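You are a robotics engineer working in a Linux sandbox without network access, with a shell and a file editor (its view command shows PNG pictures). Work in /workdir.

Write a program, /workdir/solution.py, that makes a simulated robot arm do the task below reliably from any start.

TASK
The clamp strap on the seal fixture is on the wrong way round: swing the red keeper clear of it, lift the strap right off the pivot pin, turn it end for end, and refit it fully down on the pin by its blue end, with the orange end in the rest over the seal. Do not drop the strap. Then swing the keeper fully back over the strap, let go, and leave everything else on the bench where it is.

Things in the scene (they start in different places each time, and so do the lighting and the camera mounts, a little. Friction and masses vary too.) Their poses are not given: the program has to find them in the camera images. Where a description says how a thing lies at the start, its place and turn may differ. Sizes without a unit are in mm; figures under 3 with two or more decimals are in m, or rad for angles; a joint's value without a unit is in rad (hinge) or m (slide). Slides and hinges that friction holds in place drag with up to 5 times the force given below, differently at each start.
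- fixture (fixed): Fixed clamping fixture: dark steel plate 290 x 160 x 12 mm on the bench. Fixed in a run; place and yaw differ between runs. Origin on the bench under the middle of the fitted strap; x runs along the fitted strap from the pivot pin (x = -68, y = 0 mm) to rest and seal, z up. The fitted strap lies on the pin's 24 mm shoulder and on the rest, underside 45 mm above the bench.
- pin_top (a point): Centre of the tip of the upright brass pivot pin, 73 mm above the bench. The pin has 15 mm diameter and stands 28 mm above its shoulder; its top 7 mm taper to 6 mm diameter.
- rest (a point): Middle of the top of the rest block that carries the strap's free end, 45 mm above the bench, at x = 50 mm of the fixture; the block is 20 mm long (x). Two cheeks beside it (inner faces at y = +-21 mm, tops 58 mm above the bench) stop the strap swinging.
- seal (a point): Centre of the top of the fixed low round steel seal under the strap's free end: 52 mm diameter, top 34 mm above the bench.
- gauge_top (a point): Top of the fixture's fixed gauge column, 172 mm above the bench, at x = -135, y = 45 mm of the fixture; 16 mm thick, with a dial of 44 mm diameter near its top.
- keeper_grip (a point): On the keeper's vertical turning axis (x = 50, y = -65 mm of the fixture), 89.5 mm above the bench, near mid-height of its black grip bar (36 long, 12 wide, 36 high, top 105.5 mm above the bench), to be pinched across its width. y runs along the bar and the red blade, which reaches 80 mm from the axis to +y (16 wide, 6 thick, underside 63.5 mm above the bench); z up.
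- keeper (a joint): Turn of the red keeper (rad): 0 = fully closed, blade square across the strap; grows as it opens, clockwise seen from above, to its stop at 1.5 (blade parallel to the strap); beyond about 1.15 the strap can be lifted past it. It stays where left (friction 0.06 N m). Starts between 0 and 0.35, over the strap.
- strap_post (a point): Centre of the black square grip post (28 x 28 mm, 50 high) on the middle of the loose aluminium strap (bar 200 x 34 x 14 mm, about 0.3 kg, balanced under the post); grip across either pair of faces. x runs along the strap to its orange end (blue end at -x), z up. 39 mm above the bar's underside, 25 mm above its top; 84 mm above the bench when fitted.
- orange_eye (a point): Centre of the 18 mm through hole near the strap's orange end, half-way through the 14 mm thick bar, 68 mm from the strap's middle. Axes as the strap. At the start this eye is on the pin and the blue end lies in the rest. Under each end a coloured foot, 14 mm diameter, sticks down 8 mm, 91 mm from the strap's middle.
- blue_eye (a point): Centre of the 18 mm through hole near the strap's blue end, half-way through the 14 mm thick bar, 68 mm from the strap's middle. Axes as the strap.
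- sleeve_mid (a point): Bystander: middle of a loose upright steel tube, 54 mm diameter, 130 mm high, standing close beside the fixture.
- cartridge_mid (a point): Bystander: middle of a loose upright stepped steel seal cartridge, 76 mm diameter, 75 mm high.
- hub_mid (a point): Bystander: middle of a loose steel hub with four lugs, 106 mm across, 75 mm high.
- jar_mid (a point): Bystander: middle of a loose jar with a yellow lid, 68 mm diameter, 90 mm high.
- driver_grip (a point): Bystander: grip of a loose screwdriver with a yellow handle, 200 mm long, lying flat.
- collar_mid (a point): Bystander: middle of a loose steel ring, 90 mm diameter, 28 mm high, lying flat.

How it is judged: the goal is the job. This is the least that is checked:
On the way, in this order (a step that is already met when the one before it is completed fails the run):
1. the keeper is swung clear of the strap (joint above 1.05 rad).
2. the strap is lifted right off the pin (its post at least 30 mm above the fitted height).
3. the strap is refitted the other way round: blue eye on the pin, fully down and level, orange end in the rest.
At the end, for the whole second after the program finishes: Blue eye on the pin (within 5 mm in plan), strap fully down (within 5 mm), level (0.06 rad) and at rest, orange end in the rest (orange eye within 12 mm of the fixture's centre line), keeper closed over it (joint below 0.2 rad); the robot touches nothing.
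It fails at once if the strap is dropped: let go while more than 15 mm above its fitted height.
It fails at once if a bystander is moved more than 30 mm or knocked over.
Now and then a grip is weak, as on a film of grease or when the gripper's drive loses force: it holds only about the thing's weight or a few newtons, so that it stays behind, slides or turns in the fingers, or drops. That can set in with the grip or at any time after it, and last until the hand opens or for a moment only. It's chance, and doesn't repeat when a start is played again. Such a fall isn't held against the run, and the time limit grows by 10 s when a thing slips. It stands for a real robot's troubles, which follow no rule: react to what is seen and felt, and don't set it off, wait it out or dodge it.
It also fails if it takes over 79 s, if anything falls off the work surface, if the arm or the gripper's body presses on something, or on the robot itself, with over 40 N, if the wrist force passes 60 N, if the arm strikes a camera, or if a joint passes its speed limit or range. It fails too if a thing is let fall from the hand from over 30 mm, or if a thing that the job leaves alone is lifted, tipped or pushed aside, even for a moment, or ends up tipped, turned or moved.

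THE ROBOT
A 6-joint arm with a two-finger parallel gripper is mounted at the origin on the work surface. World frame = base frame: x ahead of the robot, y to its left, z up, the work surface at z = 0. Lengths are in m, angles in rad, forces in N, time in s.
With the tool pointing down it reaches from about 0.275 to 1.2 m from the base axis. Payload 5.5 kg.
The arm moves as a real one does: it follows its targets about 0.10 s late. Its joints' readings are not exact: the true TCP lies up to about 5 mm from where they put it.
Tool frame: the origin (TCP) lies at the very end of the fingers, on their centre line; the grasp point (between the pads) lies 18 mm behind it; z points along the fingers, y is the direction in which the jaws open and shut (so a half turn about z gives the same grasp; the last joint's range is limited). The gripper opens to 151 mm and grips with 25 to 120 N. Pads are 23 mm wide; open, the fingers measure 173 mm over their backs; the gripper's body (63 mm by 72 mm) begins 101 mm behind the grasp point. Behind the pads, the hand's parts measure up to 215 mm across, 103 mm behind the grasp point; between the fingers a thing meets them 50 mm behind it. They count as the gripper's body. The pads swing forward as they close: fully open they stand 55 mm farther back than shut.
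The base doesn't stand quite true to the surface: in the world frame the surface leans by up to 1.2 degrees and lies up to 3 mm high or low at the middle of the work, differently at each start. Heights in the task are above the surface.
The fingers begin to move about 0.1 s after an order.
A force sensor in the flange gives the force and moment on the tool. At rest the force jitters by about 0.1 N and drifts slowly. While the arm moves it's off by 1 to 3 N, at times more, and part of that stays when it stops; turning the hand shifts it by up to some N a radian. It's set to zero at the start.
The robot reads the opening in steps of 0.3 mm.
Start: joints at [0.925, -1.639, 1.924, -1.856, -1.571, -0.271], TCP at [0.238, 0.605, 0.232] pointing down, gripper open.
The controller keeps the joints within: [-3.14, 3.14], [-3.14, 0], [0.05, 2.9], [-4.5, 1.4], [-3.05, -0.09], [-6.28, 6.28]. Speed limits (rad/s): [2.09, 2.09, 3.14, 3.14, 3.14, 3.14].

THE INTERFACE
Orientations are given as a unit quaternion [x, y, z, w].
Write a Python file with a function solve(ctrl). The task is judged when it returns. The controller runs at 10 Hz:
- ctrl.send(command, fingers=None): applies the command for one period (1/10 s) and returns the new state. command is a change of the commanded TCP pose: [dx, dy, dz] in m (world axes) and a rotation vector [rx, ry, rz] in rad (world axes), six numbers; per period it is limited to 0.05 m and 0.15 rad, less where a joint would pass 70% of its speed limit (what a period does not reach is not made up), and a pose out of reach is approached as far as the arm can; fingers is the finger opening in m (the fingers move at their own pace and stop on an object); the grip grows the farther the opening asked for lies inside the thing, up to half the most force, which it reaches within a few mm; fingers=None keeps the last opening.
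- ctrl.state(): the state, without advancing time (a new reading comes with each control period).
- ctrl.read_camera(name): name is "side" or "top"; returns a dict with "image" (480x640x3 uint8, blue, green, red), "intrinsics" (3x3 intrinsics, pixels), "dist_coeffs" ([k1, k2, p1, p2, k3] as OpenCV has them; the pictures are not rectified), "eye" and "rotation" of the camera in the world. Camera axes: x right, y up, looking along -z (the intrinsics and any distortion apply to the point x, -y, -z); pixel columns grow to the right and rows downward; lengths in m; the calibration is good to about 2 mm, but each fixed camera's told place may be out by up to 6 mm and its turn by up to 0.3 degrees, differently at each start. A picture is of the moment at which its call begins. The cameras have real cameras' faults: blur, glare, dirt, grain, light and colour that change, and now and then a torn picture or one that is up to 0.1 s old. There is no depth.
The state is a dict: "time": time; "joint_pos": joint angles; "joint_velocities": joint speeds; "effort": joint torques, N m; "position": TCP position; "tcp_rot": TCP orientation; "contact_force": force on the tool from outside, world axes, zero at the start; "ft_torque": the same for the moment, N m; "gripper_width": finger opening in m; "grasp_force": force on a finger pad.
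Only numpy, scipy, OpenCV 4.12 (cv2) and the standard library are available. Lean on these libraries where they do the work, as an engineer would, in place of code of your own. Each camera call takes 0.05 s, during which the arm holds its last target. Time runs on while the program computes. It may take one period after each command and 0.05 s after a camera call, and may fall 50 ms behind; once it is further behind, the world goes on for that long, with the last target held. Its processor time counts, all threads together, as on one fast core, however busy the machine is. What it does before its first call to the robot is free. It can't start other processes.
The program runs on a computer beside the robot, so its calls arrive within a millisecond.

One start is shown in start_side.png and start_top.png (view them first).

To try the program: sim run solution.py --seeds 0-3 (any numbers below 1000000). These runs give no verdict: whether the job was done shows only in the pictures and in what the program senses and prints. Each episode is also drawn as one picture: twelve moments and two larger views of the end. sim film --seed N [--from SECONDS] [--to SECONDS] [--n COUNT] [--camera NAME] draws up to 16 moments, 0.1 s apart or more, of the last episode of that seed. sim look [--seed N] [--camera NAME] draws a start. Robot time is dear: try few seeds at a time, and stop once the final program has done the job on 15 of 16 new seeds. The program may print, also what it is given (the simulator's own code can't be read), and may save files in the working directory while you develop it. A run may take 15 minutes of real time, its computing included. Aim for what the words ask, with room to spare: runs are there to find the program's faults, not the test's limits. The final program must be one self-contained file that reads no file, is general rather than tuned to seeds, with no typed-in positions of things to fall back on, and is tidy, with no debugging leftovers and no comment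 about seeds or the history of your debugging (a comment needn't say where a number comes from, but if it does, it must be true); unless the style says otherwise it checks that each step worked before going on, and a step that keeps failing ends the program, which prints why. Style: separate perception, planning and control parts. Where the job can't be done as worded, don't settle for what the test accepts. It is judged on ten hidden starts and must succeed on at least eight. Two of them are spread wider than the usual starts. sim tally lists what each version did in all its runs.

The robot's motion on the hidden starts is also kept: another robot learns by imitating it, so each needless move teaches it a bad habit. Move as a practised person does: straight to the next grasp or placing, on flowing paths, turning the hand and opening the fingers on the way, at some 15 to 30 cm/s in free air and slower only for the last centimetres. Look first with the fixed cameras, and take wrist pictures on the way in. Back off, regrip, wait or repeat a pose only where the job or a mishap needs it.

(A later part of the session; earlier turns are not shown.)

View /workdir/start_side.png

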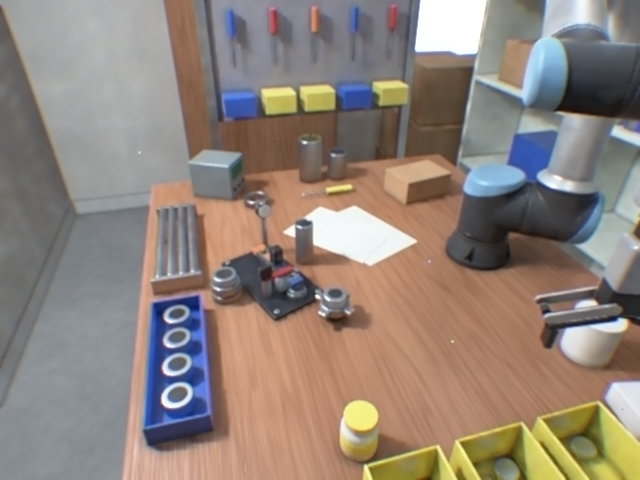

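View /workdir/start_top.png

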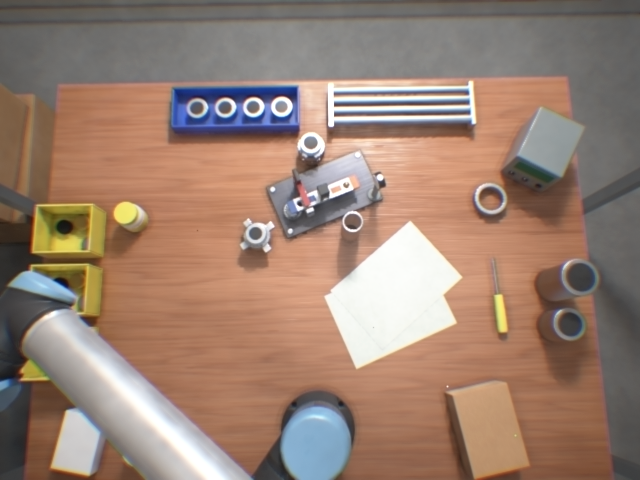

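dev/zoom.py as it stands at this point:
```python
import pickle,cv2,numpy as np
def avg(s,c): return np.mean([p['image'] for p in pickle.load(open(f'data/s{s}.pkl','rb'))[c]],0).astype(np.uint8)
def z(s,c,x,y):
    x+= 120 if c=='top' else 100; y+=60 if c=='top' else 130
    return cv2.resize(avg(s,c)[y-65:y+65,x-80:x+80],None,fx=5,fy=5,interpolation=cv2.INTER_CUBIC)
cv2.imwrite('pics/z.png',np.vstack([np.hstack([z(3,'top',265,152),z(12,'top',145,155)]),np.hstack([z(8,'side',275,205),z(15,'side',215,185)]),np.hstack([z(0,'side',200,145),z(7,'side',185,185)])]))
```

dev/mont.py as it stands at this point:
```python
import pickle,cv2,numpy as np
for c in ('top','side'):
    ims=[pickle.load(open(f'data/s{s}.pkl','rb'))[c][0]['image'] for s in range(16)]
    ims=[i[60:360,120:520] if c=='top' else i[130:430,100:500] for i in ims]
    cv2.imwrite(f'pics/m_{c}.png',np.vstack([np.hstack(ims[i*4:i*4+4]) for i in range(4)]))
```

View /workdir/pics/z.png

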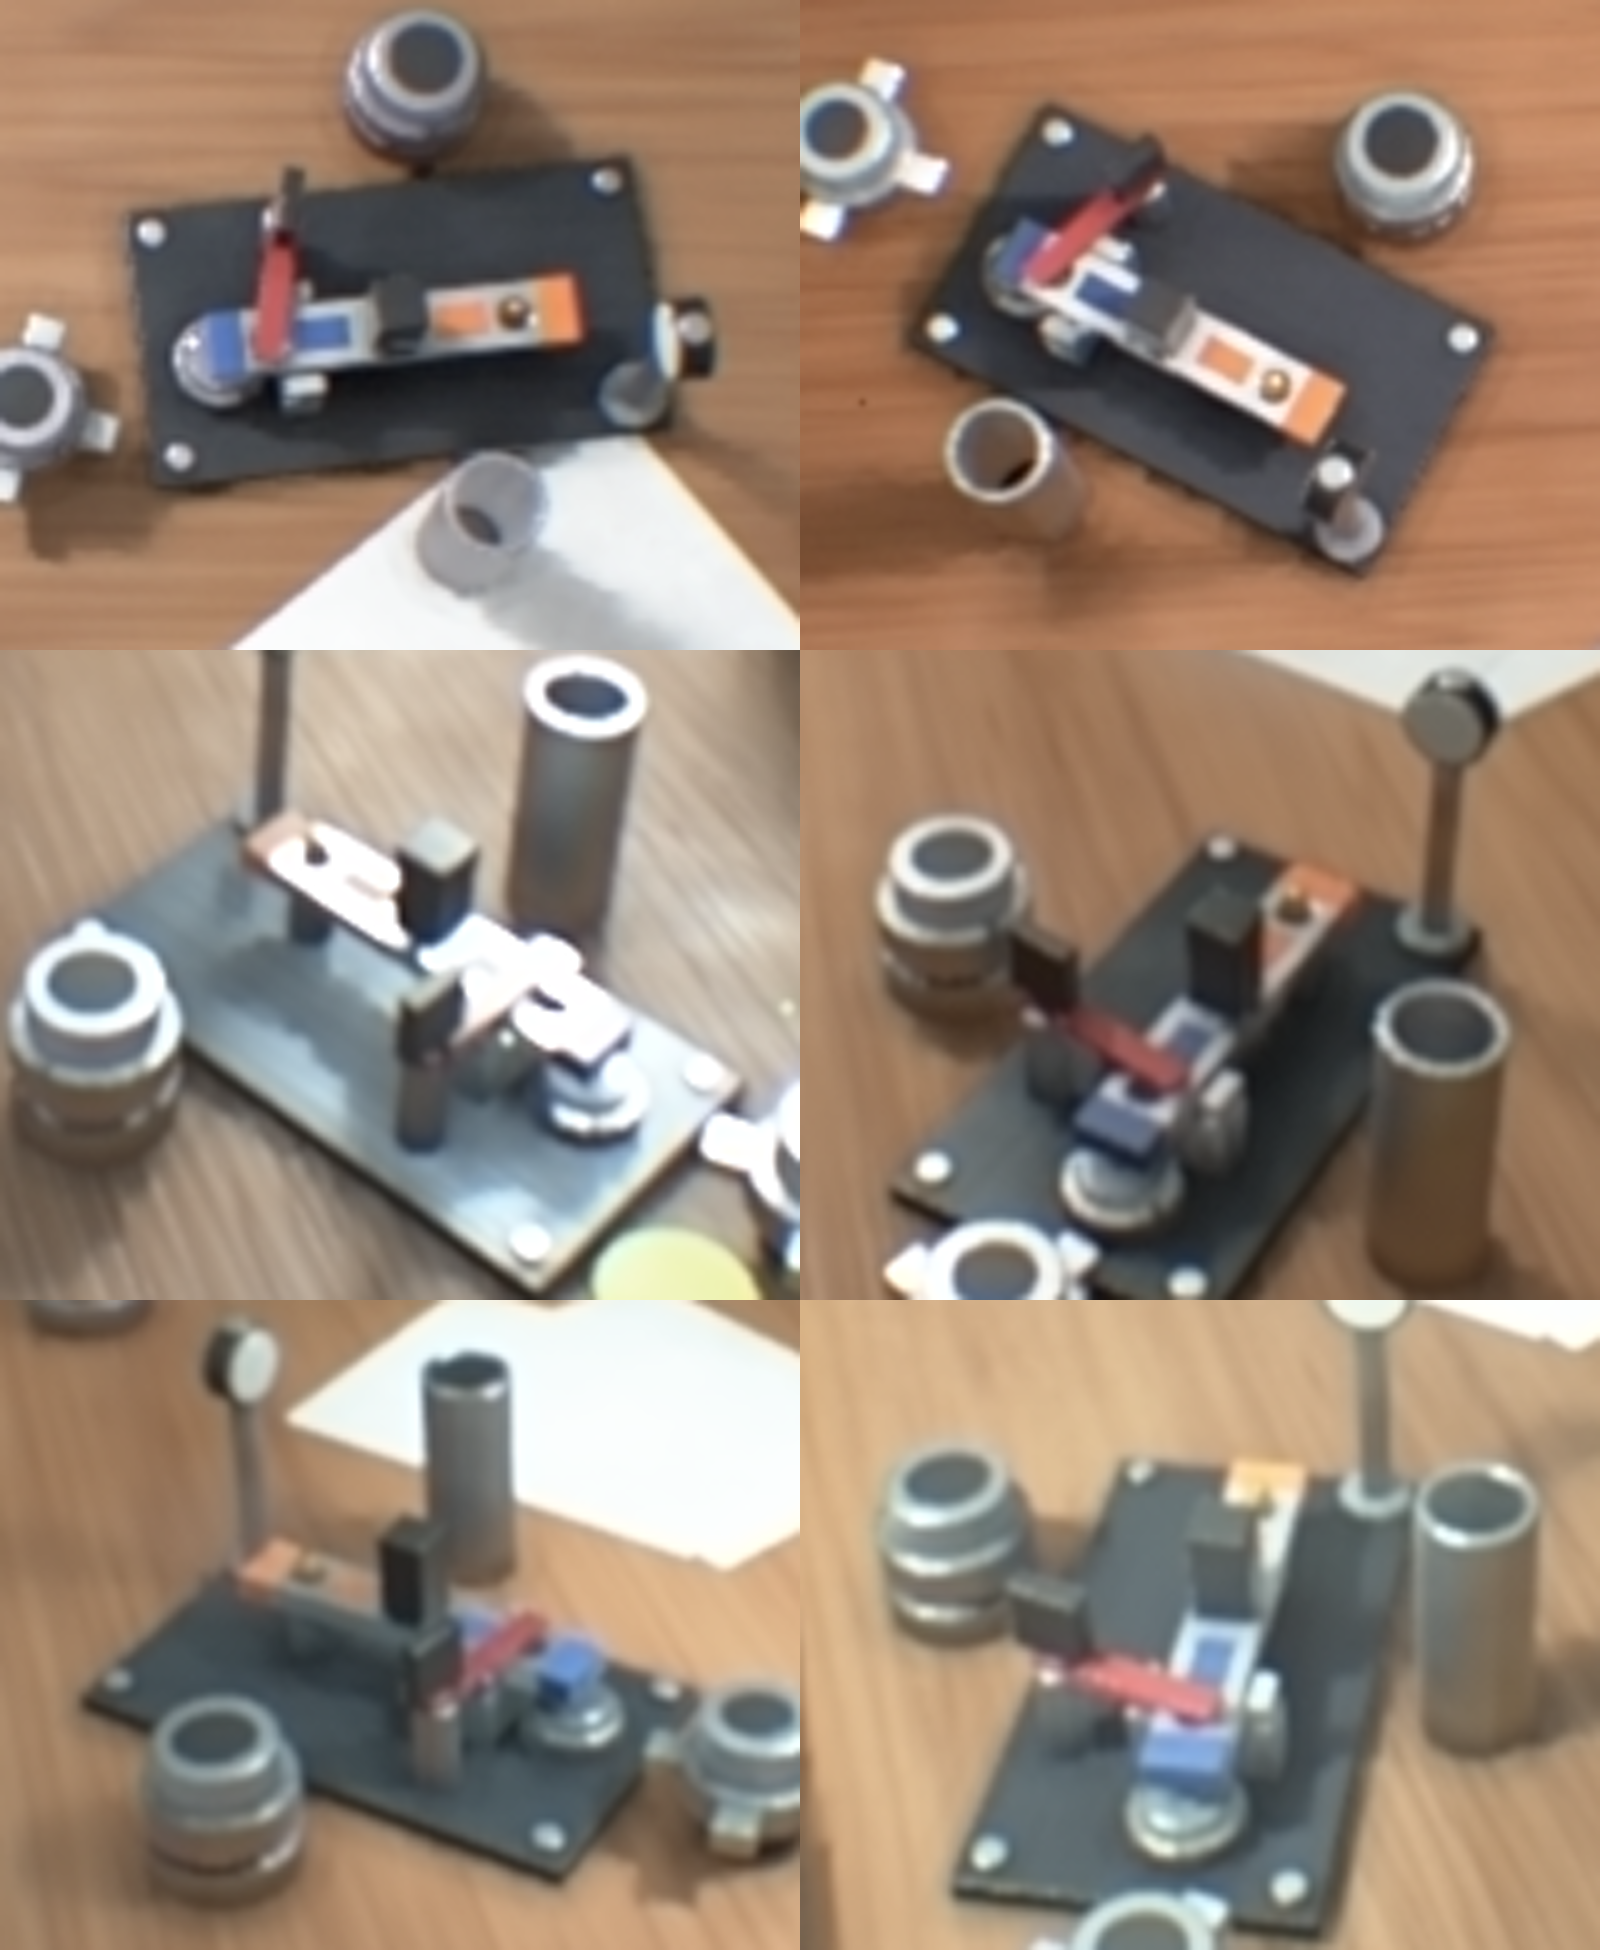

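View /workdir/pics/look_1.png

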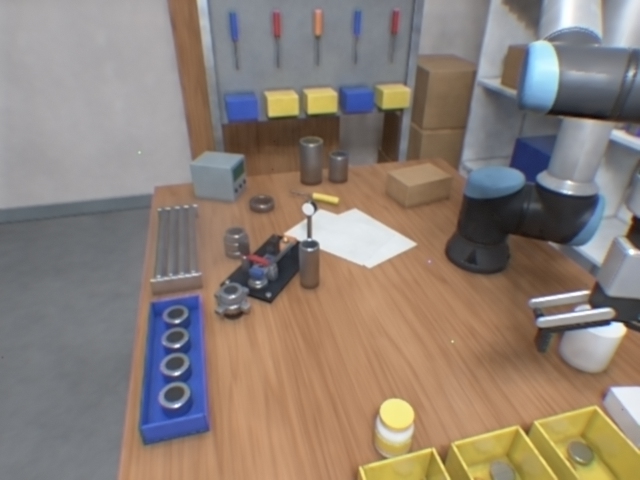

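```bash
cd /workdir; cat > dev/rect.py <<'E'
import pickle,cv2,numpy as np
from scipy.spatial.transform import Rotation as Rot
class Cam:
    def __init__(s,ps):
        p=ps[0]; s.im=np.mean([q['image'] for q in ps],0).astype(np.float32); s.K=p['intrinsics']; s.d=p['dist_coeffs']; s.eye=p['eye']
        s.R=Rot.from_quat(p['rotation']).as_matrix()*[1,-1,-1]
    def proj(s,P):
        c=(P-s.eye)@s.R; n=c[...,:2]/c[...,2:]; r=(n*n).sum(-1,keepdims=True)
        return n*(1+s.d[0]*r+s.d[1]*r*r)*s.K[0,0]+s.K[:2,2]
    def rect(s,o,yaw,z,xs,ys):
        X,Y=np.meshgrid(xs,ys); c,n=np.cos(yaw),np.sin(yaw)
        uv=s.proj(np.dstack([o[0]+c*X-n*Y,o[1]+n*X+c*Y,0*X+z])).astype(np.float32)
        return cv2.remap(s.im,uv,None,cv2.INTER_CUBIC)
A=[];B=[]
for sd in (0,1,2,3,4,5,6,7,10,12,13,14,15):
    c=Cam(pickle.load(open(f'data/s{sd}.pkl','rb'))['top'])
    xs=np.arange(.3,1.0,.002);ys=np.arange(-.5,.5,.002)
    g=np.log(c.rect((0,0),0,.012,xs,ys)[...,2].clip(0)+10)
    best=(-1,)
    for a in np.radians(np.arange(20,160,1.)):
        X,Y=np.meshgrid(*[np.arange(-95,96)*.002]*2);u=np.cos(a)*X+np.sin(a)*Y;v=-np.sin(a)*X+np.cos(a)*Y
        d=np.maximum(abs(u)-.145,abs(v)-.08); T=(np.clip(d/.002,-1,1)*(abs(d)<.010)).astype(np.float32);T-=(abs(d)<.010)*T.sum()/(abs(d)<.010).sum()
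        r=cv2.matchTemplate(g,T,cv2.TM_CCORR);_,m,_,l=cv2.minMaxLoc(r)
        if m>best[0]:best=(m,a,xs[l[0]+95],ys[l[1]+95])
    print(sd,np.round(best,3))
    for L,z in((A,.012),(B,.059)):
        r=c.rect(best[2:],best[1],z,np.arange(-.2,.2,.00025),-np.arange(-.11,.11,.00025));L.append(r/r.mean()*110)
o=[]
for L in (A,B):
    m=np.mean(L,0).clip(0,255).astype(np.uint8)
    for x in range(0,1600,80): cv2.line(m,(x,0),(x,880),(0,255,0),1); cv2.putText(m,str(x//4-200),(x+2,12),0,.45,(255,255,255))
    for y in range(40,880,80): cv2.line(m,(0,y),(1600,y),(0,255,0),1); cv2.putText(m,str(110-y//4),(2,y-2),0,.45,(255,255,255))
    o.append(m)
cv2.imwrite('pics/z.png',np.vstack(o))
E
python3 dev/rect.py
```

View /workdir/pics/z.png

```text
0 [7.72587e+02 2.32100e+00 5.48000e-01 5.20000e-02]
1 [ 6.54936e+02  1.57100e+00  7.94000e-01 -2.02000e-01]
2 [ 1.112922e+03  8.730000e-01  6.180000e-01 -9.600000e-02]
3 [ 9.18837e+02  1.71000e+00  5.68000e-01 -1.66000e-01]
4 [ 9.32572e+02  8.55000e-01  5.86000e-01 -8.40000e-02]
5 [ 9.01293e+02  1.18700e+00  5.22000e-01 -3.40000e-02]
6 [1.026838e+03 1.361000e+00 4.980000e-01 0.000000e+00]
7 [ 6.78715e+02  1.57100e+00  7.94000e-01 -2.04000e-01]
10 [ 8.99218e+02  9.60000e-01  5.62000e-01 -1.96000e-01]
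12 [7.57183e+02 1.01200e+00 5.76000e-01 1.42000e-01]
13 [ 6.26306e+02  1.57100e+00  7.94000e-01 -3.08000e-01]
14 [ 7.78462e+02  1.57100e+00  7.94000e-01 -3.06000e-01]
15 [ 6.89027e+02  1.57100e+00  7.86000e-01 -3.04000e-01]
```

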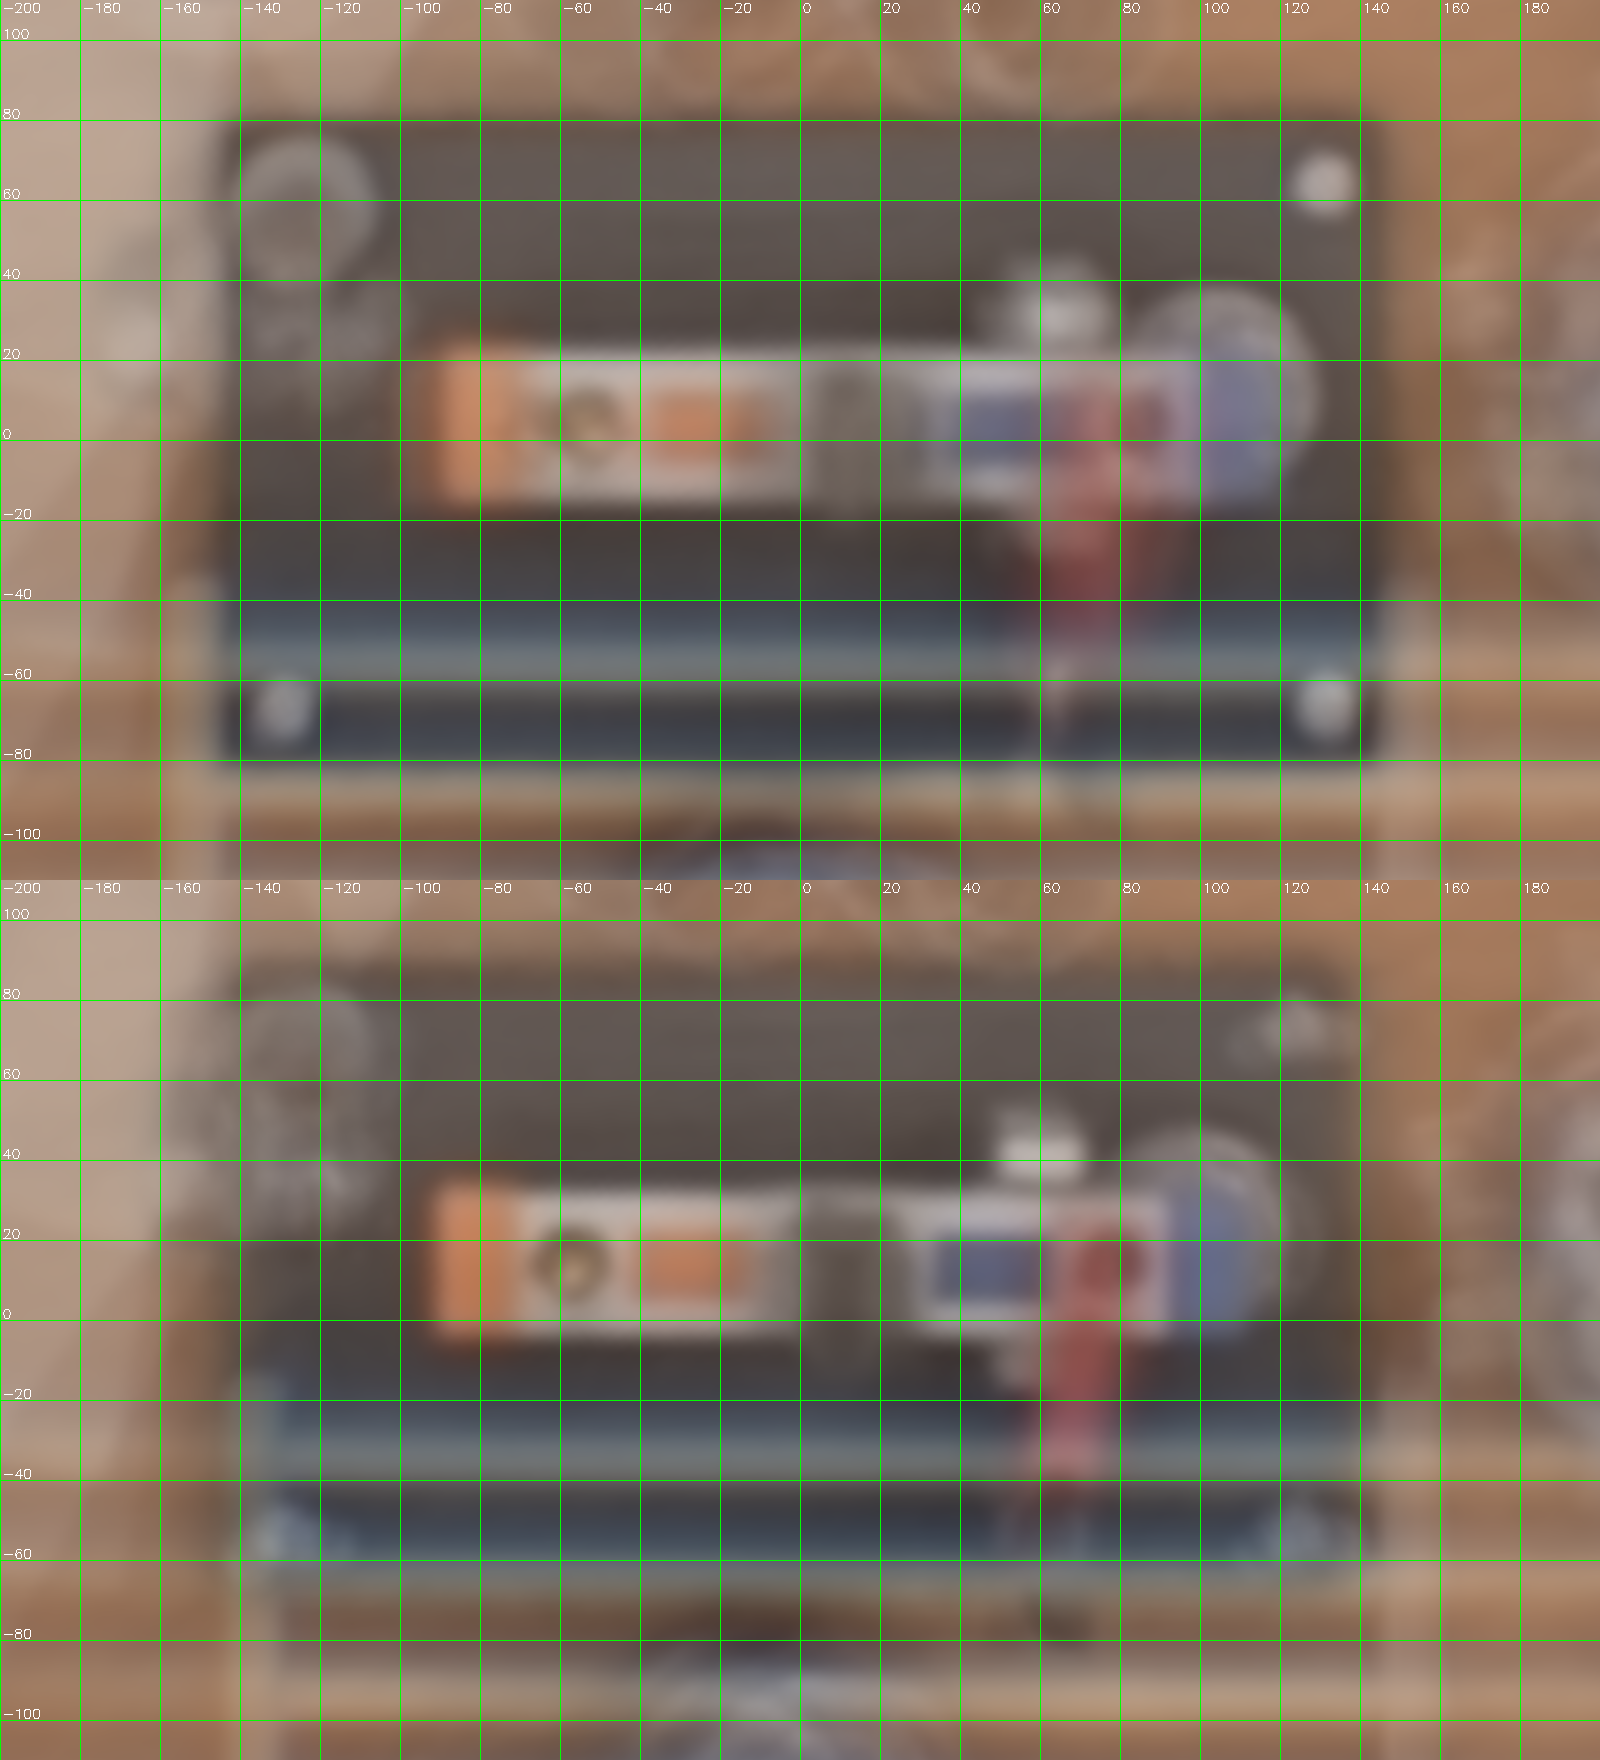

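```bash
cd /workdir; cat > dev/percep.py <<'E'
import cv2
import numpy as np
from scipy import fft
from scipy.spatial.transform import Rotation

cv2.setNumThreads(1)
MM = 1e-3
UP = np.array([0.0, 0.0, 1.0])

# ----------------------------------------------------------------------------
# Geometry of the parts
# ----------------------------------------------------------------------------
PIN = np.array([-68.0, 0.0, 45.0]) * MM          # on the pin's shoulder, fixture frame
KEEPER_AXIS = np.array([50.0, -65.0, 0.0]) * MM
STRAP_SEAT = np.array([0.0, 0.0, 45.0]) * MM     # middle of the fitted strap's underside

WOOD, PLATE, STEEL, ALU = (85, 120, 170), (60, 58, 58), (150, 150, 150), (190, 190, 195)
BLACK, RED, ORANGE, BLUE = (45, 45, 48), (65, 60, 175), (65, 125, 225), (155, 90, 65)
BRASS, WHITE = (60, 100, 125), (200, 205, 205)


def turn(angle):
    return Rotation.from_rotvec(angle * UP)


def wrap(angle, period=2 * np.pi):
    return (angle + period / 2) % period - period / 2


class Pose:
    """A rigid placing: position and scipy rotation."""

    def __init__(self, p=(0, 0, 0), r=None):
        self.p = np.array(p, float)
        self.r = Rotation.identity() if r is None else r

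    def __call__(self, points):
        return self.r.apply(points) + self.p

    def __mul__(self, other):
        return Pose(self(other.p), self.r * other.r)

    def inv(self):
        return Pose(-self.r.inv().apply(self.p), self.r.inv())

    @property
    def yaw(self):
        x = self.r.as_matrix()[:, 0]
        return np.arctan2(x[1], x[0])


def rectangle(x0, x1, y0, y1):
    return np.array([[x0, y0], [x1, y0], [x1, y1], [x0, y1]], float)


def circle(x, y, diameter, n=12):
    a = np.arange(n) * 2 * np.pi / n
    return np.c_[x + diameter / 2 * np.cos(a), y + diameter / 2 * np.sin(a)]


class Prism:
    """Convex upright prism (mm) with flat marks on its top; its faces are (corners, normal, colour)."""

    def __init__(self, outline, z0, z1, colour, marks=()):
        def at(shape, z):
            return np.c_[shape, np.full(len(shape), z)] * MM
        low, high = at(outline, z0), at(outline, z1)
        self.base, self.centre = z0 * MM, (low.mean(0) + high.mean(0)) / 2
        self.faces = [(low, -UP, 0.4 * np.array(colour))]
        for i in range(len(outline)):
            normal = np.cross(low[i] - low[i - 1], UP)
            self.faces.append((np.array([low[i - 1], low[i], high[i], high[i - 1]]),
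                               normal / np.linalg.norm(normal), 0.6 * np.array(colour)))
        self.faces.append((high, UP, colour))
        self.faces += [(at(shape, z1), UP, tint) for shape, tint in marks]


class Body:
    """A rigid group of prisms, laid out as arrays for quick drawing."""

    def __init__(self, prisms):
        faces = [f for prism in prisms for f in prism.faces]
        self.points = np.vstack([f[0] for f in faces])
        self.ends = np.cumsum([0] + [len(f[0]) for f in faces])
        self.normals = np.array([f[1] for f in faces])
        self.colours = np.array([f[2] for f in faces], float)
        self.owner = np.repeat(np.arange(len(prisms)), [len(p.faces) for p in prisms])
        self.feet = np.array([[*p.centre[:2], p.base] for p in prisms])
        self.centres = np.array([p.centre for p in prisms])


FIXTURE = Body(
    [Prism(rectangle(-155, 135, -95, 65), 0, 12, PLATE)]
    + [Prism(circle(-10 + x, -15 + y, 15, 8), 12, 15, WHITE) for x in (-131, 131) for y in (-65, 65)
       if x > 0 or y < 0]
    + [Prism(circle(-135, 45, 36), 12, 20, STEEL), Prism(circle(-135, 45, 16, 6), 20, 128, STEEL),
       Prism(circle(-68, 0, 24, 8), 12, 45, PLATE), Prism(circle(-68, 0, 13, 8), 59, 70, BRASS),
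       Prism(circle(91, 0, 52), 12, 34, STEEL), Prism(rectangle(40, 60, -31, 31), 12, 45, STEEL),
       Prism(rectangle(40, 60, 21, 31), 45, 58, ALU), Prism(rectangle(40, 60, -31, -21), 45, 58, ALU),
       Prism(circle(50, -65, 20, 8), 12, 45, STEEL), Prism(circle(50, -65, 20, 8), 45, 63, STEEL)])
KEEPER = Body([Prism(rectangle(-8, 8, -8, 80), 63.5, 69.5, RED),
               Prism(rectangle(-6, 6, -18, 18), 69.5, 105.5, BLACK)])
STRAP = Body([Prism(rectangle(-82, 82, -17, 17), 0, 14, ALU,
                    [(rectangle(22, 52, -9, 9), ORANGE), (rectangle(-52, -22, -9, 9), BLUE),
                     (circle(68, 0, 18, 8), PLATE), (circle(-68, 0, 18, 8), PLATE)]),
              Prism(rectangle(82, 100, -17, 17), 0, 14, ORANGE),
              Prism(rectangle(-100, -82, -17, 17), 0, 14, BLUE),
              Prism(rectangle(-14, 14, -14, 14), 14, 64, BLACK)])


def keeper_pose(fixture, angle):
    return fixture * Pose(KEEPER_AXIS, turn(-angle))


def seated_strap(fixture, orange_on_pin, swing=0.0):
    return fixture * Pose(PIN, turn(swing)) * Pose(STRAP_SEAT - PIN, turn(np.pi * orange_on_pin))


# ----------------------------------------------------------------------------
# Perception
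# ----------------------------------------------------------------------------
OPPONENT = np.array([[0.25, 0.45, 0.3], [-0.7, 0.0, 0.7], [0.5, -1.0, 0.5]], np.float32)


def blur(image, sigma):
    return cv2.GaussianBlur(image, (0, 0), sigma)


def detail(image, sigma):
    """Brightness and two colour differences, less their local means."""
    image = cv2.transform(image, OPPONENT)
    return image - blur(image, sigma)


class View:
    """A picture (the median of a few) with its camera model."""

    def __init__(self, shots):
        shot = shots[0]
        self.image = np.median([s["image"] for s in shots], axis=0).astype(np.float32)
        self.matrix, self.distortion = np.array(shot["intrinsics"]), np.array(shot["dist_coeffs"])
        self.eye = np.array(shot["eye"])
        self.axes = Rotation.from_quat(shot["rotation"]).as_matrix() * [1, -1, -1]

    def project(self, points):
        local = (points - self.eye) @ self.axes
        x, y = local[..., 0] / local[..., 2], local[..., 1] / local[..., 2]
        k1, k2, p1, p2, k3 = self.distortion
        r2 = x * x + y * y
        gain = 1 + r2 * (k1 + r2 * (k2 + r2 * k3))
        bent = np.stack([x * gain + 2 * p1 * x * y + p2 * (r2 + 2 * x * x),
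                         y * gain + 2 * p2 * x * y + p1 * (r2 + 2 * y * y)], -1)
        return bent * np.diag(self.matrix)[:2] + self.matrix[:2, 2]

    def plan(self, grid, z):
        """The picture resampled on a level plane at height z."""
        pixels = self.project(np.dstack([*grid, np.full_like(grid[0], z)])).astype(np.float32)
        return cv2.remap(blur(self.image, 0.7), pixels, None, cv2.INTER_LINEAR,
                         borderMode=cv2.BORDER_REPLICATE)


def polygons(scene, eye, project):
    """Faces of a scene [(body, pose)] that look at the eye, hindmost first, as (face number, pixels)."""
    found, first = [], 0
    for body, pose in scene:
        pixels = project(pose(body.points))
        local_eye = pose.r.inv().apply(eye - pose.p)
        facing = ((local_eye - body.points[body.ends[:-1]]) * body.normals).sum(1) > 0
        level = np.round((pose(body.feet) - scene[0][1].p) @ scene[0][1].r.apply(UP), 3)
        far = np.linalg.norm(body.centres - local_eye, axis=1)
        for i in np.flatnonzero(facing):
            k = body.owner[i]
            found.append((level[k], -far[k], first + i, pixels[body.ends[i]:body.ends[i + 1]]))
        first += len(body.normals)
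    return [f[2:] for f in sorted(found, key=lambda f: f[:3])]


def paint(canvas, faces, colours):
    for number, pixels in faces:
        cv2.fillConvexPoly(canvas, np.rint(pixels * 16).astype(np.int32), colours[number], cv2.LINE_8, 4)
    return canvas


class FixtureSearch:
    """Finds the fixture's rough place and yaw by correlating plan views with turned templates."""
    CELL, SIZE, ANGLES = 5 * MM, 256, np.radians(np.arange(0, 360, 5))
    CORNER = np.array([0.0, -0.64])
    LEVELS = (12 * MM, 59 * MM)

    def __init__(self):
        steps = np.arange(self.SIZE) * self.CELL
        self.grid = np.meshgrid(self.CORNER[0] + steps, self.CORNER[1] + steps)
        self.spectra = [self.template(angle) for angle in self.ANGLES]

    def template(self, angle):
        fixture, half, fine = Pose(r=turn(angle)), 48, 4
        scene = [(FIXTURE, fixture), (KEEPER, keeper_pose(fixture, 0.17)), (STRAP, seated_strap(fixture, True))]
        faces = polygons(scene, 100 * UP, lambda p: (p[:, :2] / self.CELL + half + 0.5) * fine - 0.5)
        canvas = np.full((2 * half * fine, 2 * half * fine, 3), WOOD, np.float32)
        paint(canvas, faces, np.vstack([body.colours for body, _ in scene]).tolist())
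        image = detail(blur(cv2.resize(canvas, (2 * half, 2 * half), interpolation=cv2.INTER_AREA), 0.8), 3)
        x, y = (np.array(np.meshgrid(*[np.arange(-half, half)] * 2)) * self.CELL)
        along, across = x * np.cos(angle) + y * np.sin(angle), y * np.cos(angle) - x * np.sin(angle)
        raised = ((abs(along) < 115 * MM) & (abs(across) < 35 * MM))[..., None]
        layers = np.zeros((self.SIZE, self.SIZE, 6), np.float32)
        layers[:2 * half, :2 * half] = np.dstack([image * ~raised, image * raised])
        return np.conj(fft.rfft2(np.roll(layers, (-half, -half), (0, 1)), axes=(0, 1)))

    def candidates(self, views, count=3):
        """The best few distinct (x, y, yaw)."""
        layers = 0
        for view in views:
            planes = [detail(view.plan(self.grid, z), 3) for z in self.LEVELS]
            power = [blur((p * p).sum(2), 6) for p in planes]
            layers = layers + np.dstack([p / np.sqrt(e + 0.2 * e.mean())[..., None] for p, e in zip(planes, power)])
        spectrum = fft.rfft2(layers, axes=(0, 1))
        scores = np.array([fft.irfft2(np.einsum("ijk,ijk->ij", spectrum, s)) for s in self.spectra])
        found = []
        for _ in range(count):
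            a, row, col = np.unravel_index(scores.argmax(), scores.shape)
            found.append((self.grid[0][row, col], self.grid[1][row, col], self.ANGLES[a], scores.max()))
            near = abs(wrap(self.ANGLES - self.ANGLES[a])) < 0.4
            scores[near, max(row - 6, 0):row + 7, max(col - 6, 0):col + 7] = 0
        return found


class Comparison:
    """Draws a scene into a window of one view and compares the drawing with the picture."""
    FINE, SOFTNESS, DETAIL = 3, 0.8, 3.0

    def __init__(self, view, scene, margin=12):
        self.view = view
        pixels = np.vstack([view.project(pose(body.points)) for body, pose in scene])
        self.low = np.clip(pixels.min(0) - margin, 0, [600, 440]).astype(int)
        high = np.clip(pixels.max(0) + margin, self.low + 32, [640, 480]).astype(int)
        self.image = view.image[self.low[1]:high[1], self.low[0]:high[0]]
        self.size = self.image.shape[1::-1]
        self.large = cv2.resize(self.image, None, fx=self.FINE, fy=self.FINE, interpolation=cv2.INTER_CUBIC)
        self.seen = detail(self.image, self.DETAIL)
        self.shift = np.zeros(2)          # pixels by which the told calibration is out
        self.nominal = np.vstack([body.colours for body, _ in scene])
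        self.colours = self.nominal.tolist()
        self.backdrop = np.full(self.large.shape, WOOD, np.uint8)

    def faces(self, scene):
        return polygons(scene, self.view.eye,
                        lambda p: (self.view.project(p) + self.shift - self.low + 0.5) * self.FINE - 0.5)

    def draw(self, scene):
        canvas = paint(self.backdrop.copy(), self.faces(scene), self.colours)
        small = cv2.resize(canvas, self.size, interpolation=cv2.INTER_AREA).astype(np.float32)
        return detail(blur(small, self.SOFTNESS), self.DETAIL)

    def slide(self, scene, reach=6):
        """Shifts the drawing by whole pixels to where it matches best; returns the correlation."""
        score = cv2.matchTemplate(self.seen, self.draw(scene)[reach:-reach, reach:-reach], cv2.TM_CCORR_NORMED)
        _, best, _, where = cv2.minMaxLoc(score)
        self.shift += np.array(where) - reach
        return best

    def recolour(self, scene):
        """Takes each face's colour, and the surroundings, from the picture."""
        count = len(self.nominal) + 1
        labels = paint(np.zeros(self.large.shape[:2], np.int32), self.faces(scene), range(1, count))
        area = np.bincount(labels.ravel(), minlength=count)[1:, None]
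        sums = np.stack([np.bincount(labels.ravel(), self.large[..., c].ravel(), count)[1:] for c in range(3)], 1)
        means, weight = sums / np.maximum(area, 1), np.sqrt(area[:, 0])
        gain, level = np.polyfit(self.nominal.ravel(), means.ravel(), 1, w=np.repeat(np.sqrt(weight), 3))
        self.colours = ((sums + 20 * (gain * self.nominal + level)) / (area + 20)).tolist()
        covered = cv2.resize((labels > 0).astype(np.float32), self.size, interpolation=cv2.INTER_AREA)
        outside = (cv2.dilate(covered, np.ones((3, 3))) == 0).astype(np.float32)
        around = blur(self.image * outside[..., None], 2.5) / (blur(outside, 2.5)[..., None] + 1e-6)
        self.backdrop = cv2.resize(around.clip(0, 255).astype(np.uint8), self.large.shape[1::-1])
        self.inside = cv2.dilate(covered, np.ones((5, 5))) > 0

    def linearise(self, build, values, steps):
        """Weighted residual and its Jacobian with respect to the values and the pixel shift."""
        scene = build(values)
        self.recolour(scene)
        drawn = self.draw(scene)
        columns = [(self.draw(build(values + d)) - self.draw(build(values - d)))[self.inside] / (2 * d.sum())
                   for d in np.diag(steps)]
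        columns += [-np.gradient(drawn, axis=axis)[self.inside] for axis in (1, 0)]
        seen, drawn = self.seen[self.inside], drawn[self.inside]
        self.match = (seen * drawn).sum() / np.sqrt((seen * seen).sum() * (drawn * drawn).sum() + 1e-9)
        error = seen - drawn
        power = (error * error).sum(1)
        weight = 1 / np.sqrt(10 * (power + 2 * np.median(power) + 1))[:, None]
        return (error * weight).ravel(), np.stack([(c * weight).ravel() for c in columns], 1)


def fit(comparisons, build, start, mean, spread, steps, rounds, shift_spread=1.7):
    """Gauss-Newton fit of a scene's values, and of each camera's pixel shift, under Gaussian priors."""
    n, values = len(start), np.array(start, float)
    for _ in range(rounds):
        precision = 1 / np.r_[spread, [shift_spread] * 2 * len(comparisons)] ** 2
        normal = np.diag(precision)
        slope = -precision * np.concatenate([values - mean] + [c.shift for c in comparisons])
        for i, comparison in enumerate(comparisons):
            error, jacobian = comparison.linearise(build, values, steps)
            used = np.r_[:n, n + 2 * i, n + 2 * i + 1]
            normal[np.ix_(used, used)] += jacobian.T @ jacobian
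            slope[used] += jacobian.T @ error
        step = np.linalg.solve(normal, slope)
        values += step[:n]
        for comparison, change in zip(comparisons, step[n:].reshape(-1, 2)):
            comparison.shift += change
    return values


def start_scene(values):
    x, y, z, yaw, keeper, swing = values
    fixture = Pose((x, y, z), turn(yaw))
    return [(FIXTURE, fixture), (KEEPER, keeper_pose(fixture, keeper)), (STRAP, seated_strap(fixture, True, swing))]


def locate(search, views):
    trials = []
    for x, y, yaw, sc in search.candidates(views):
        values = np.array([x, y, 0, yaw, 0.17, 0])
        scene = start_scene(values)
        comparisons = [Comparison(view, scene) for view in views]
        trials.append((sum(c.slide(scene) for c in comparisons), values, comparisons, sc))
    print([(round(t[0],2),round(float(t[3]))) for t in trials])
    _, values, comparisons, _ = max(trials, key=lambda t: t[0])
    values = fit(comparisons, start_scene, values, values, [1, 1, 3 * MM, 1, 0.3, 0.02],
                 [1.5 * MM, 1.5 * MM, 1.5 * MM, 0.012, 0.03, 0.012], 6)
    return values, comparisons
E
cat > dev/tp.py <<'E'
import sys,pickle,time; sys.path.insert(0,'dev')
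from percep import *
np.set_printoptions(precision=4,suppress=True,linewidth=160)
S=FixtureSearch(); tiles=[]
for s in range(16):
    d=pickle.load(open(f'data/s{s}.pkl','rb')); t=time.process_time()
    V=[View(d[c][:3]) for c in ('top','side')]
    v,C=locate(S,V); t=time.process_time()-t
    sh=[c.shift.copy() for c in C]
    v2=fit(C,start_scene,v,v*[1,1,0,1,1,0],[1,1,3*MM,1,.3,.02],[1.5*MM]*3+[.012,.03,.012],8)
    ind=[fit([c],start_scene,v2,v2,[1,1,3*MM,1,.3,.02],[1.5*MM]*3+[.012,.03,.012],4)[3:]-v2[3:] for c in C]
    print(s,v,v2-v,np.round(sh,1).ravel(),np.round([c.match for c in C],2),round(t,2),'\n     ',ind)
    for c in C:
        im=(c.large*110/c.large.mean()).clip(0,255).astype(np.uint8)
        lab=paint(np.zeros(im.shape[:2],np.int32),c.faces(start_scene(v2)),range(1,999))
        e=(lab!=np.roll(lab,1,0))|(lab!=np.roll(lab,1,1)); im[e]=im[e]*.5+np.array([0,127,0])
        T=np.zeros((400,440,3),np.uint8); im=im[:400,:440]; T[:im.shape[0],:im.shape[1]]=im; tiles.append(T)
for k in range(2): cv2.imwrite(f'pics/f{k}.png',np.vstack([np.hstack(tiles[k*16+i*4:k*16+i*4+4]) for i in range(4)]))
E
OMP_NUM_THREADS=1 python3 dev/tp.py
```

View /workdir/pics/f1.png

```text
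[(0.9, 54148), (0.34, 24926), (0.24, 21726)]
0 [ 0.5379  0.0422  0.0006  2.335   0.1896 -0.0078] [-0.003  -0.0014 -0.0011 -0.0007  0.0023 -0.0005] [-2.5  2.3  0.3  0.6] [0.82 0.64] 1.03 
      [array([-0.0014,  0.0041,  0.0003]), array([ 0.0038, -0.0172, -0.0002])]
[(0.74, 43911), (0.17, 21189), (0.22, 20843)]
1 [ 0.5502 -0.0031 -0.0012  0.7565  0.1931 -0.0069] [-0.0023 -0.0013 -0.0011 -0.0079  0.0017  0.0027] [-0.5 -1.3  1.3  0.4] [0.81 0.7 ] 0.97 
      [array([-0.0017, -0.0078,  0.0012]), array([ 0.002 ,  0.0291, -0.0052])]
[(0.89, 49581), (0.27, 26747), (0.3, 22960)]
2 [ 0.6149 -0.0764  0.0004  0.8738  0.0949 -0.0111] [-0.0041  0.0008  0.0015 -0.0002  0.0029  0.0002] [0.9 0.5 0.2 2.5] [0.8  0.68] 0.83 
      [array([-0.0003,  0.0028, -0.0012]), array([ 0.0021, -0.0185, -0.0034])]
[(0.77, 55830), (0.21, 31398), (0.21, 30300)]
3 [ 0.5527 -0.1553  0.0014  1.7157  0.2523 -0.008 ] [-0.0019  0.0008 -0.0007 -0.0081 -0.0016  0.0071] [ 0.7  0.1 -0.   0.6] [0.8  0.71] 0.8 
      [array([-0.0012,  0.0032, -0.0006]), array([ 0.002 , -0.0335,  0.0095])]
[(0.87, 53165), (0.31, 33813), (0.27, 24871)]
4 [ 0.5859 -0.0643  0.0002  0.8615  0.316  -0.0148] [-0.0017  0.0038  0.0021 -0.0029  0.0074  0.0012] [ 0.5  1.2 -1.7  1.5] [0.81 0.77] 0.88 
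      [array([-0.0028, -0.0059,  0.0003]), array([ 0.0075,  0.0084, -0.0068])]
[(0.97, 54483), (0.31, 29381), (0.33, 25761)]
5 [ 0.5132 -0.0193  0.0004  1.2027  0.029  -0.0139] [-0.0008 -0.0018 -0.0011 -0.0027 -0.0167  0.0011] [-0.1  0.1 -0.8  1.1] [0.83 0.7 ] 0.78 
      [array([-0.0004,  0.0009,  0.0008]), array([-0.0006, -0.0067, -0.0032])]
[(0.91, 60466), (0.31, 32692), (0.29, 27203)]
6 [ 0.4856  0.0152  0.0013  1.3685  0.2418 -0.0107] [ 0.0019  0.0015  0.0012 -0.0075 -0.0018  0.0037] [ 0.8  0.1 -0.   1.2] [0.82 0.68] 0.76 
      [array([ 0.0002,  0.0025, -0.0022]), array([-0.0057, -0.0292,  0.004 ])]
[(0.8, 46192), (0.25, 29534), (0.24, 27601)]
7 [ 0.5916  0.1815  0.0027  1.1113  0.2669 -0.0053] [ 0.0027 -0.0006 -0.002  -0.0044  0.0097  0.0044] [-0.8 -0.3 -0.4  0.5] [0.72 0.69] 1.28 
      [array([-0.0012, -0.0028,  0.006 ]), array([ 0.0006,  0.0046, -0.0021])]
[(0.59, 41590), (0.29, 18270), (0.3, 17563)]
8 [0.4202 0.2618 0.0034 2.0504 0.0712 0.0026] [-0.0002 -0.0017  0.0047  0.0095 -0.0297 -0.0088] [-0.5  0.   1.4 -0.6] [0.84 0.55] 1.02 
      [array([-0.0003,  0.0021,  0.0004]), array([ 0.0007, -0.0368,  0.0045])]
[(0.74, 42349), (0.28, 19226), (0.3, 18871)]
9 [ 0.5037 -0.127  -0.0004  2.0441  0.027   0.005 ] [-0.0029 -0.0027 -0.0002  0.0012 -0.0097 -0.0022] [ 2.  -0.7 -0.1  2.3] [0.84 0.68] 1.28 
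      [array([-0.0004, -0.0019,  0.0002]), array([ 0.0039,  0.0147, -0.0048])]
[(0.93, 52704), (0.3, 25249), (0.25, 22157)]
10 [ 0.5555 -0.1746 -0.0009  0.9703  0.1568 -0.0025] [ 0.0002 -0.0008 -0.0034  0.0007  0.0061  0.0001] [ 1.4 -0.1 -0.6  1.8] [0.8 0.7] 1.14 
      [array([-0.0015,  0.0009,  0.0004]), array([0.0074, 0.0088, 0.0008])]
[(0.78, 35848), (0.31, 25587), (0.18, 18035)]
11 [ 0.5987 -0.0715 -0.0002  0.7728  0.3305 -0.002 ] [-0.0016 -0.0015 -0.0011 -0.0037  0.0316  0.0016] [-1.2  2.1 -2.4  1. ] [0.57 0.66] 0.88 
      [array([ 0.0011, -0.0046,  0.0007]), array([-0.0044,  0.0123, -0.0014])]
[(0.79, 40363), (0.25, 17200), (0.21, 16366)]
12 [ 0.569   0.157   0.0016  1.0266  0.3071 -0.0071] [ 0.0006 -0.0021 -0.0002 -0.0024  0.0125  0.003 ] [ 0.6  0.  -1.3 -1.4] [0.83 0.68] 0.88 
      [array([-0.0012,  0.0098, -0.002 ]), array([ 0.0022, -0.0051,  0.002 ])]
[(0.81, 48100), (0.27, 24733), (0.33, 23242)]
13 [ 0.5736  0.1687  0.0007  1.1656  0.3136 -0.0162] [ 0.0005 -0.0003 -0.0004  0.0019  0.0378 -0.0003] [-1.4 -2.2  0.6 -0.1] [0.78 0.68] 0.86 
      [array([-0.0024,  0.0086, -0.0018]), array([ 0.001 , -0.0007, -0.0004])]
[(0.8, 42004), (0.14, 24262), (0.18, 23784)]
14 [ 0.5046 -0.1192  0.0025  2.1882  0.1973 -0.0054] [ 0.0017  0.0007  0.0013  0.0024  0.0015 -0.0012] [ 0.1  0.6 -2.6  0.4] [0.74 0.65] 0.87 
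      [array([ 0.0038, -0.0029, -0.0026]), array([-0.0122,  0.0091,  0.0084])]
[(0.92, 54987), (0.26, 23990), (0.21, 19941)]
15 [ 0.5458  0.2166  0.0012  0.7956  0.1606 -0.0093] [-0.0017 -0.0017  0.0001  0.0009 -0.0002 -0.0018] [-0.8 -0.2  0.8  0.9] [0.82 0.59] 0.88 
      [array([ 0.0034, -0.0159, -0.0035]), array([-0.0053,  0.0181,  0.0025])]
```

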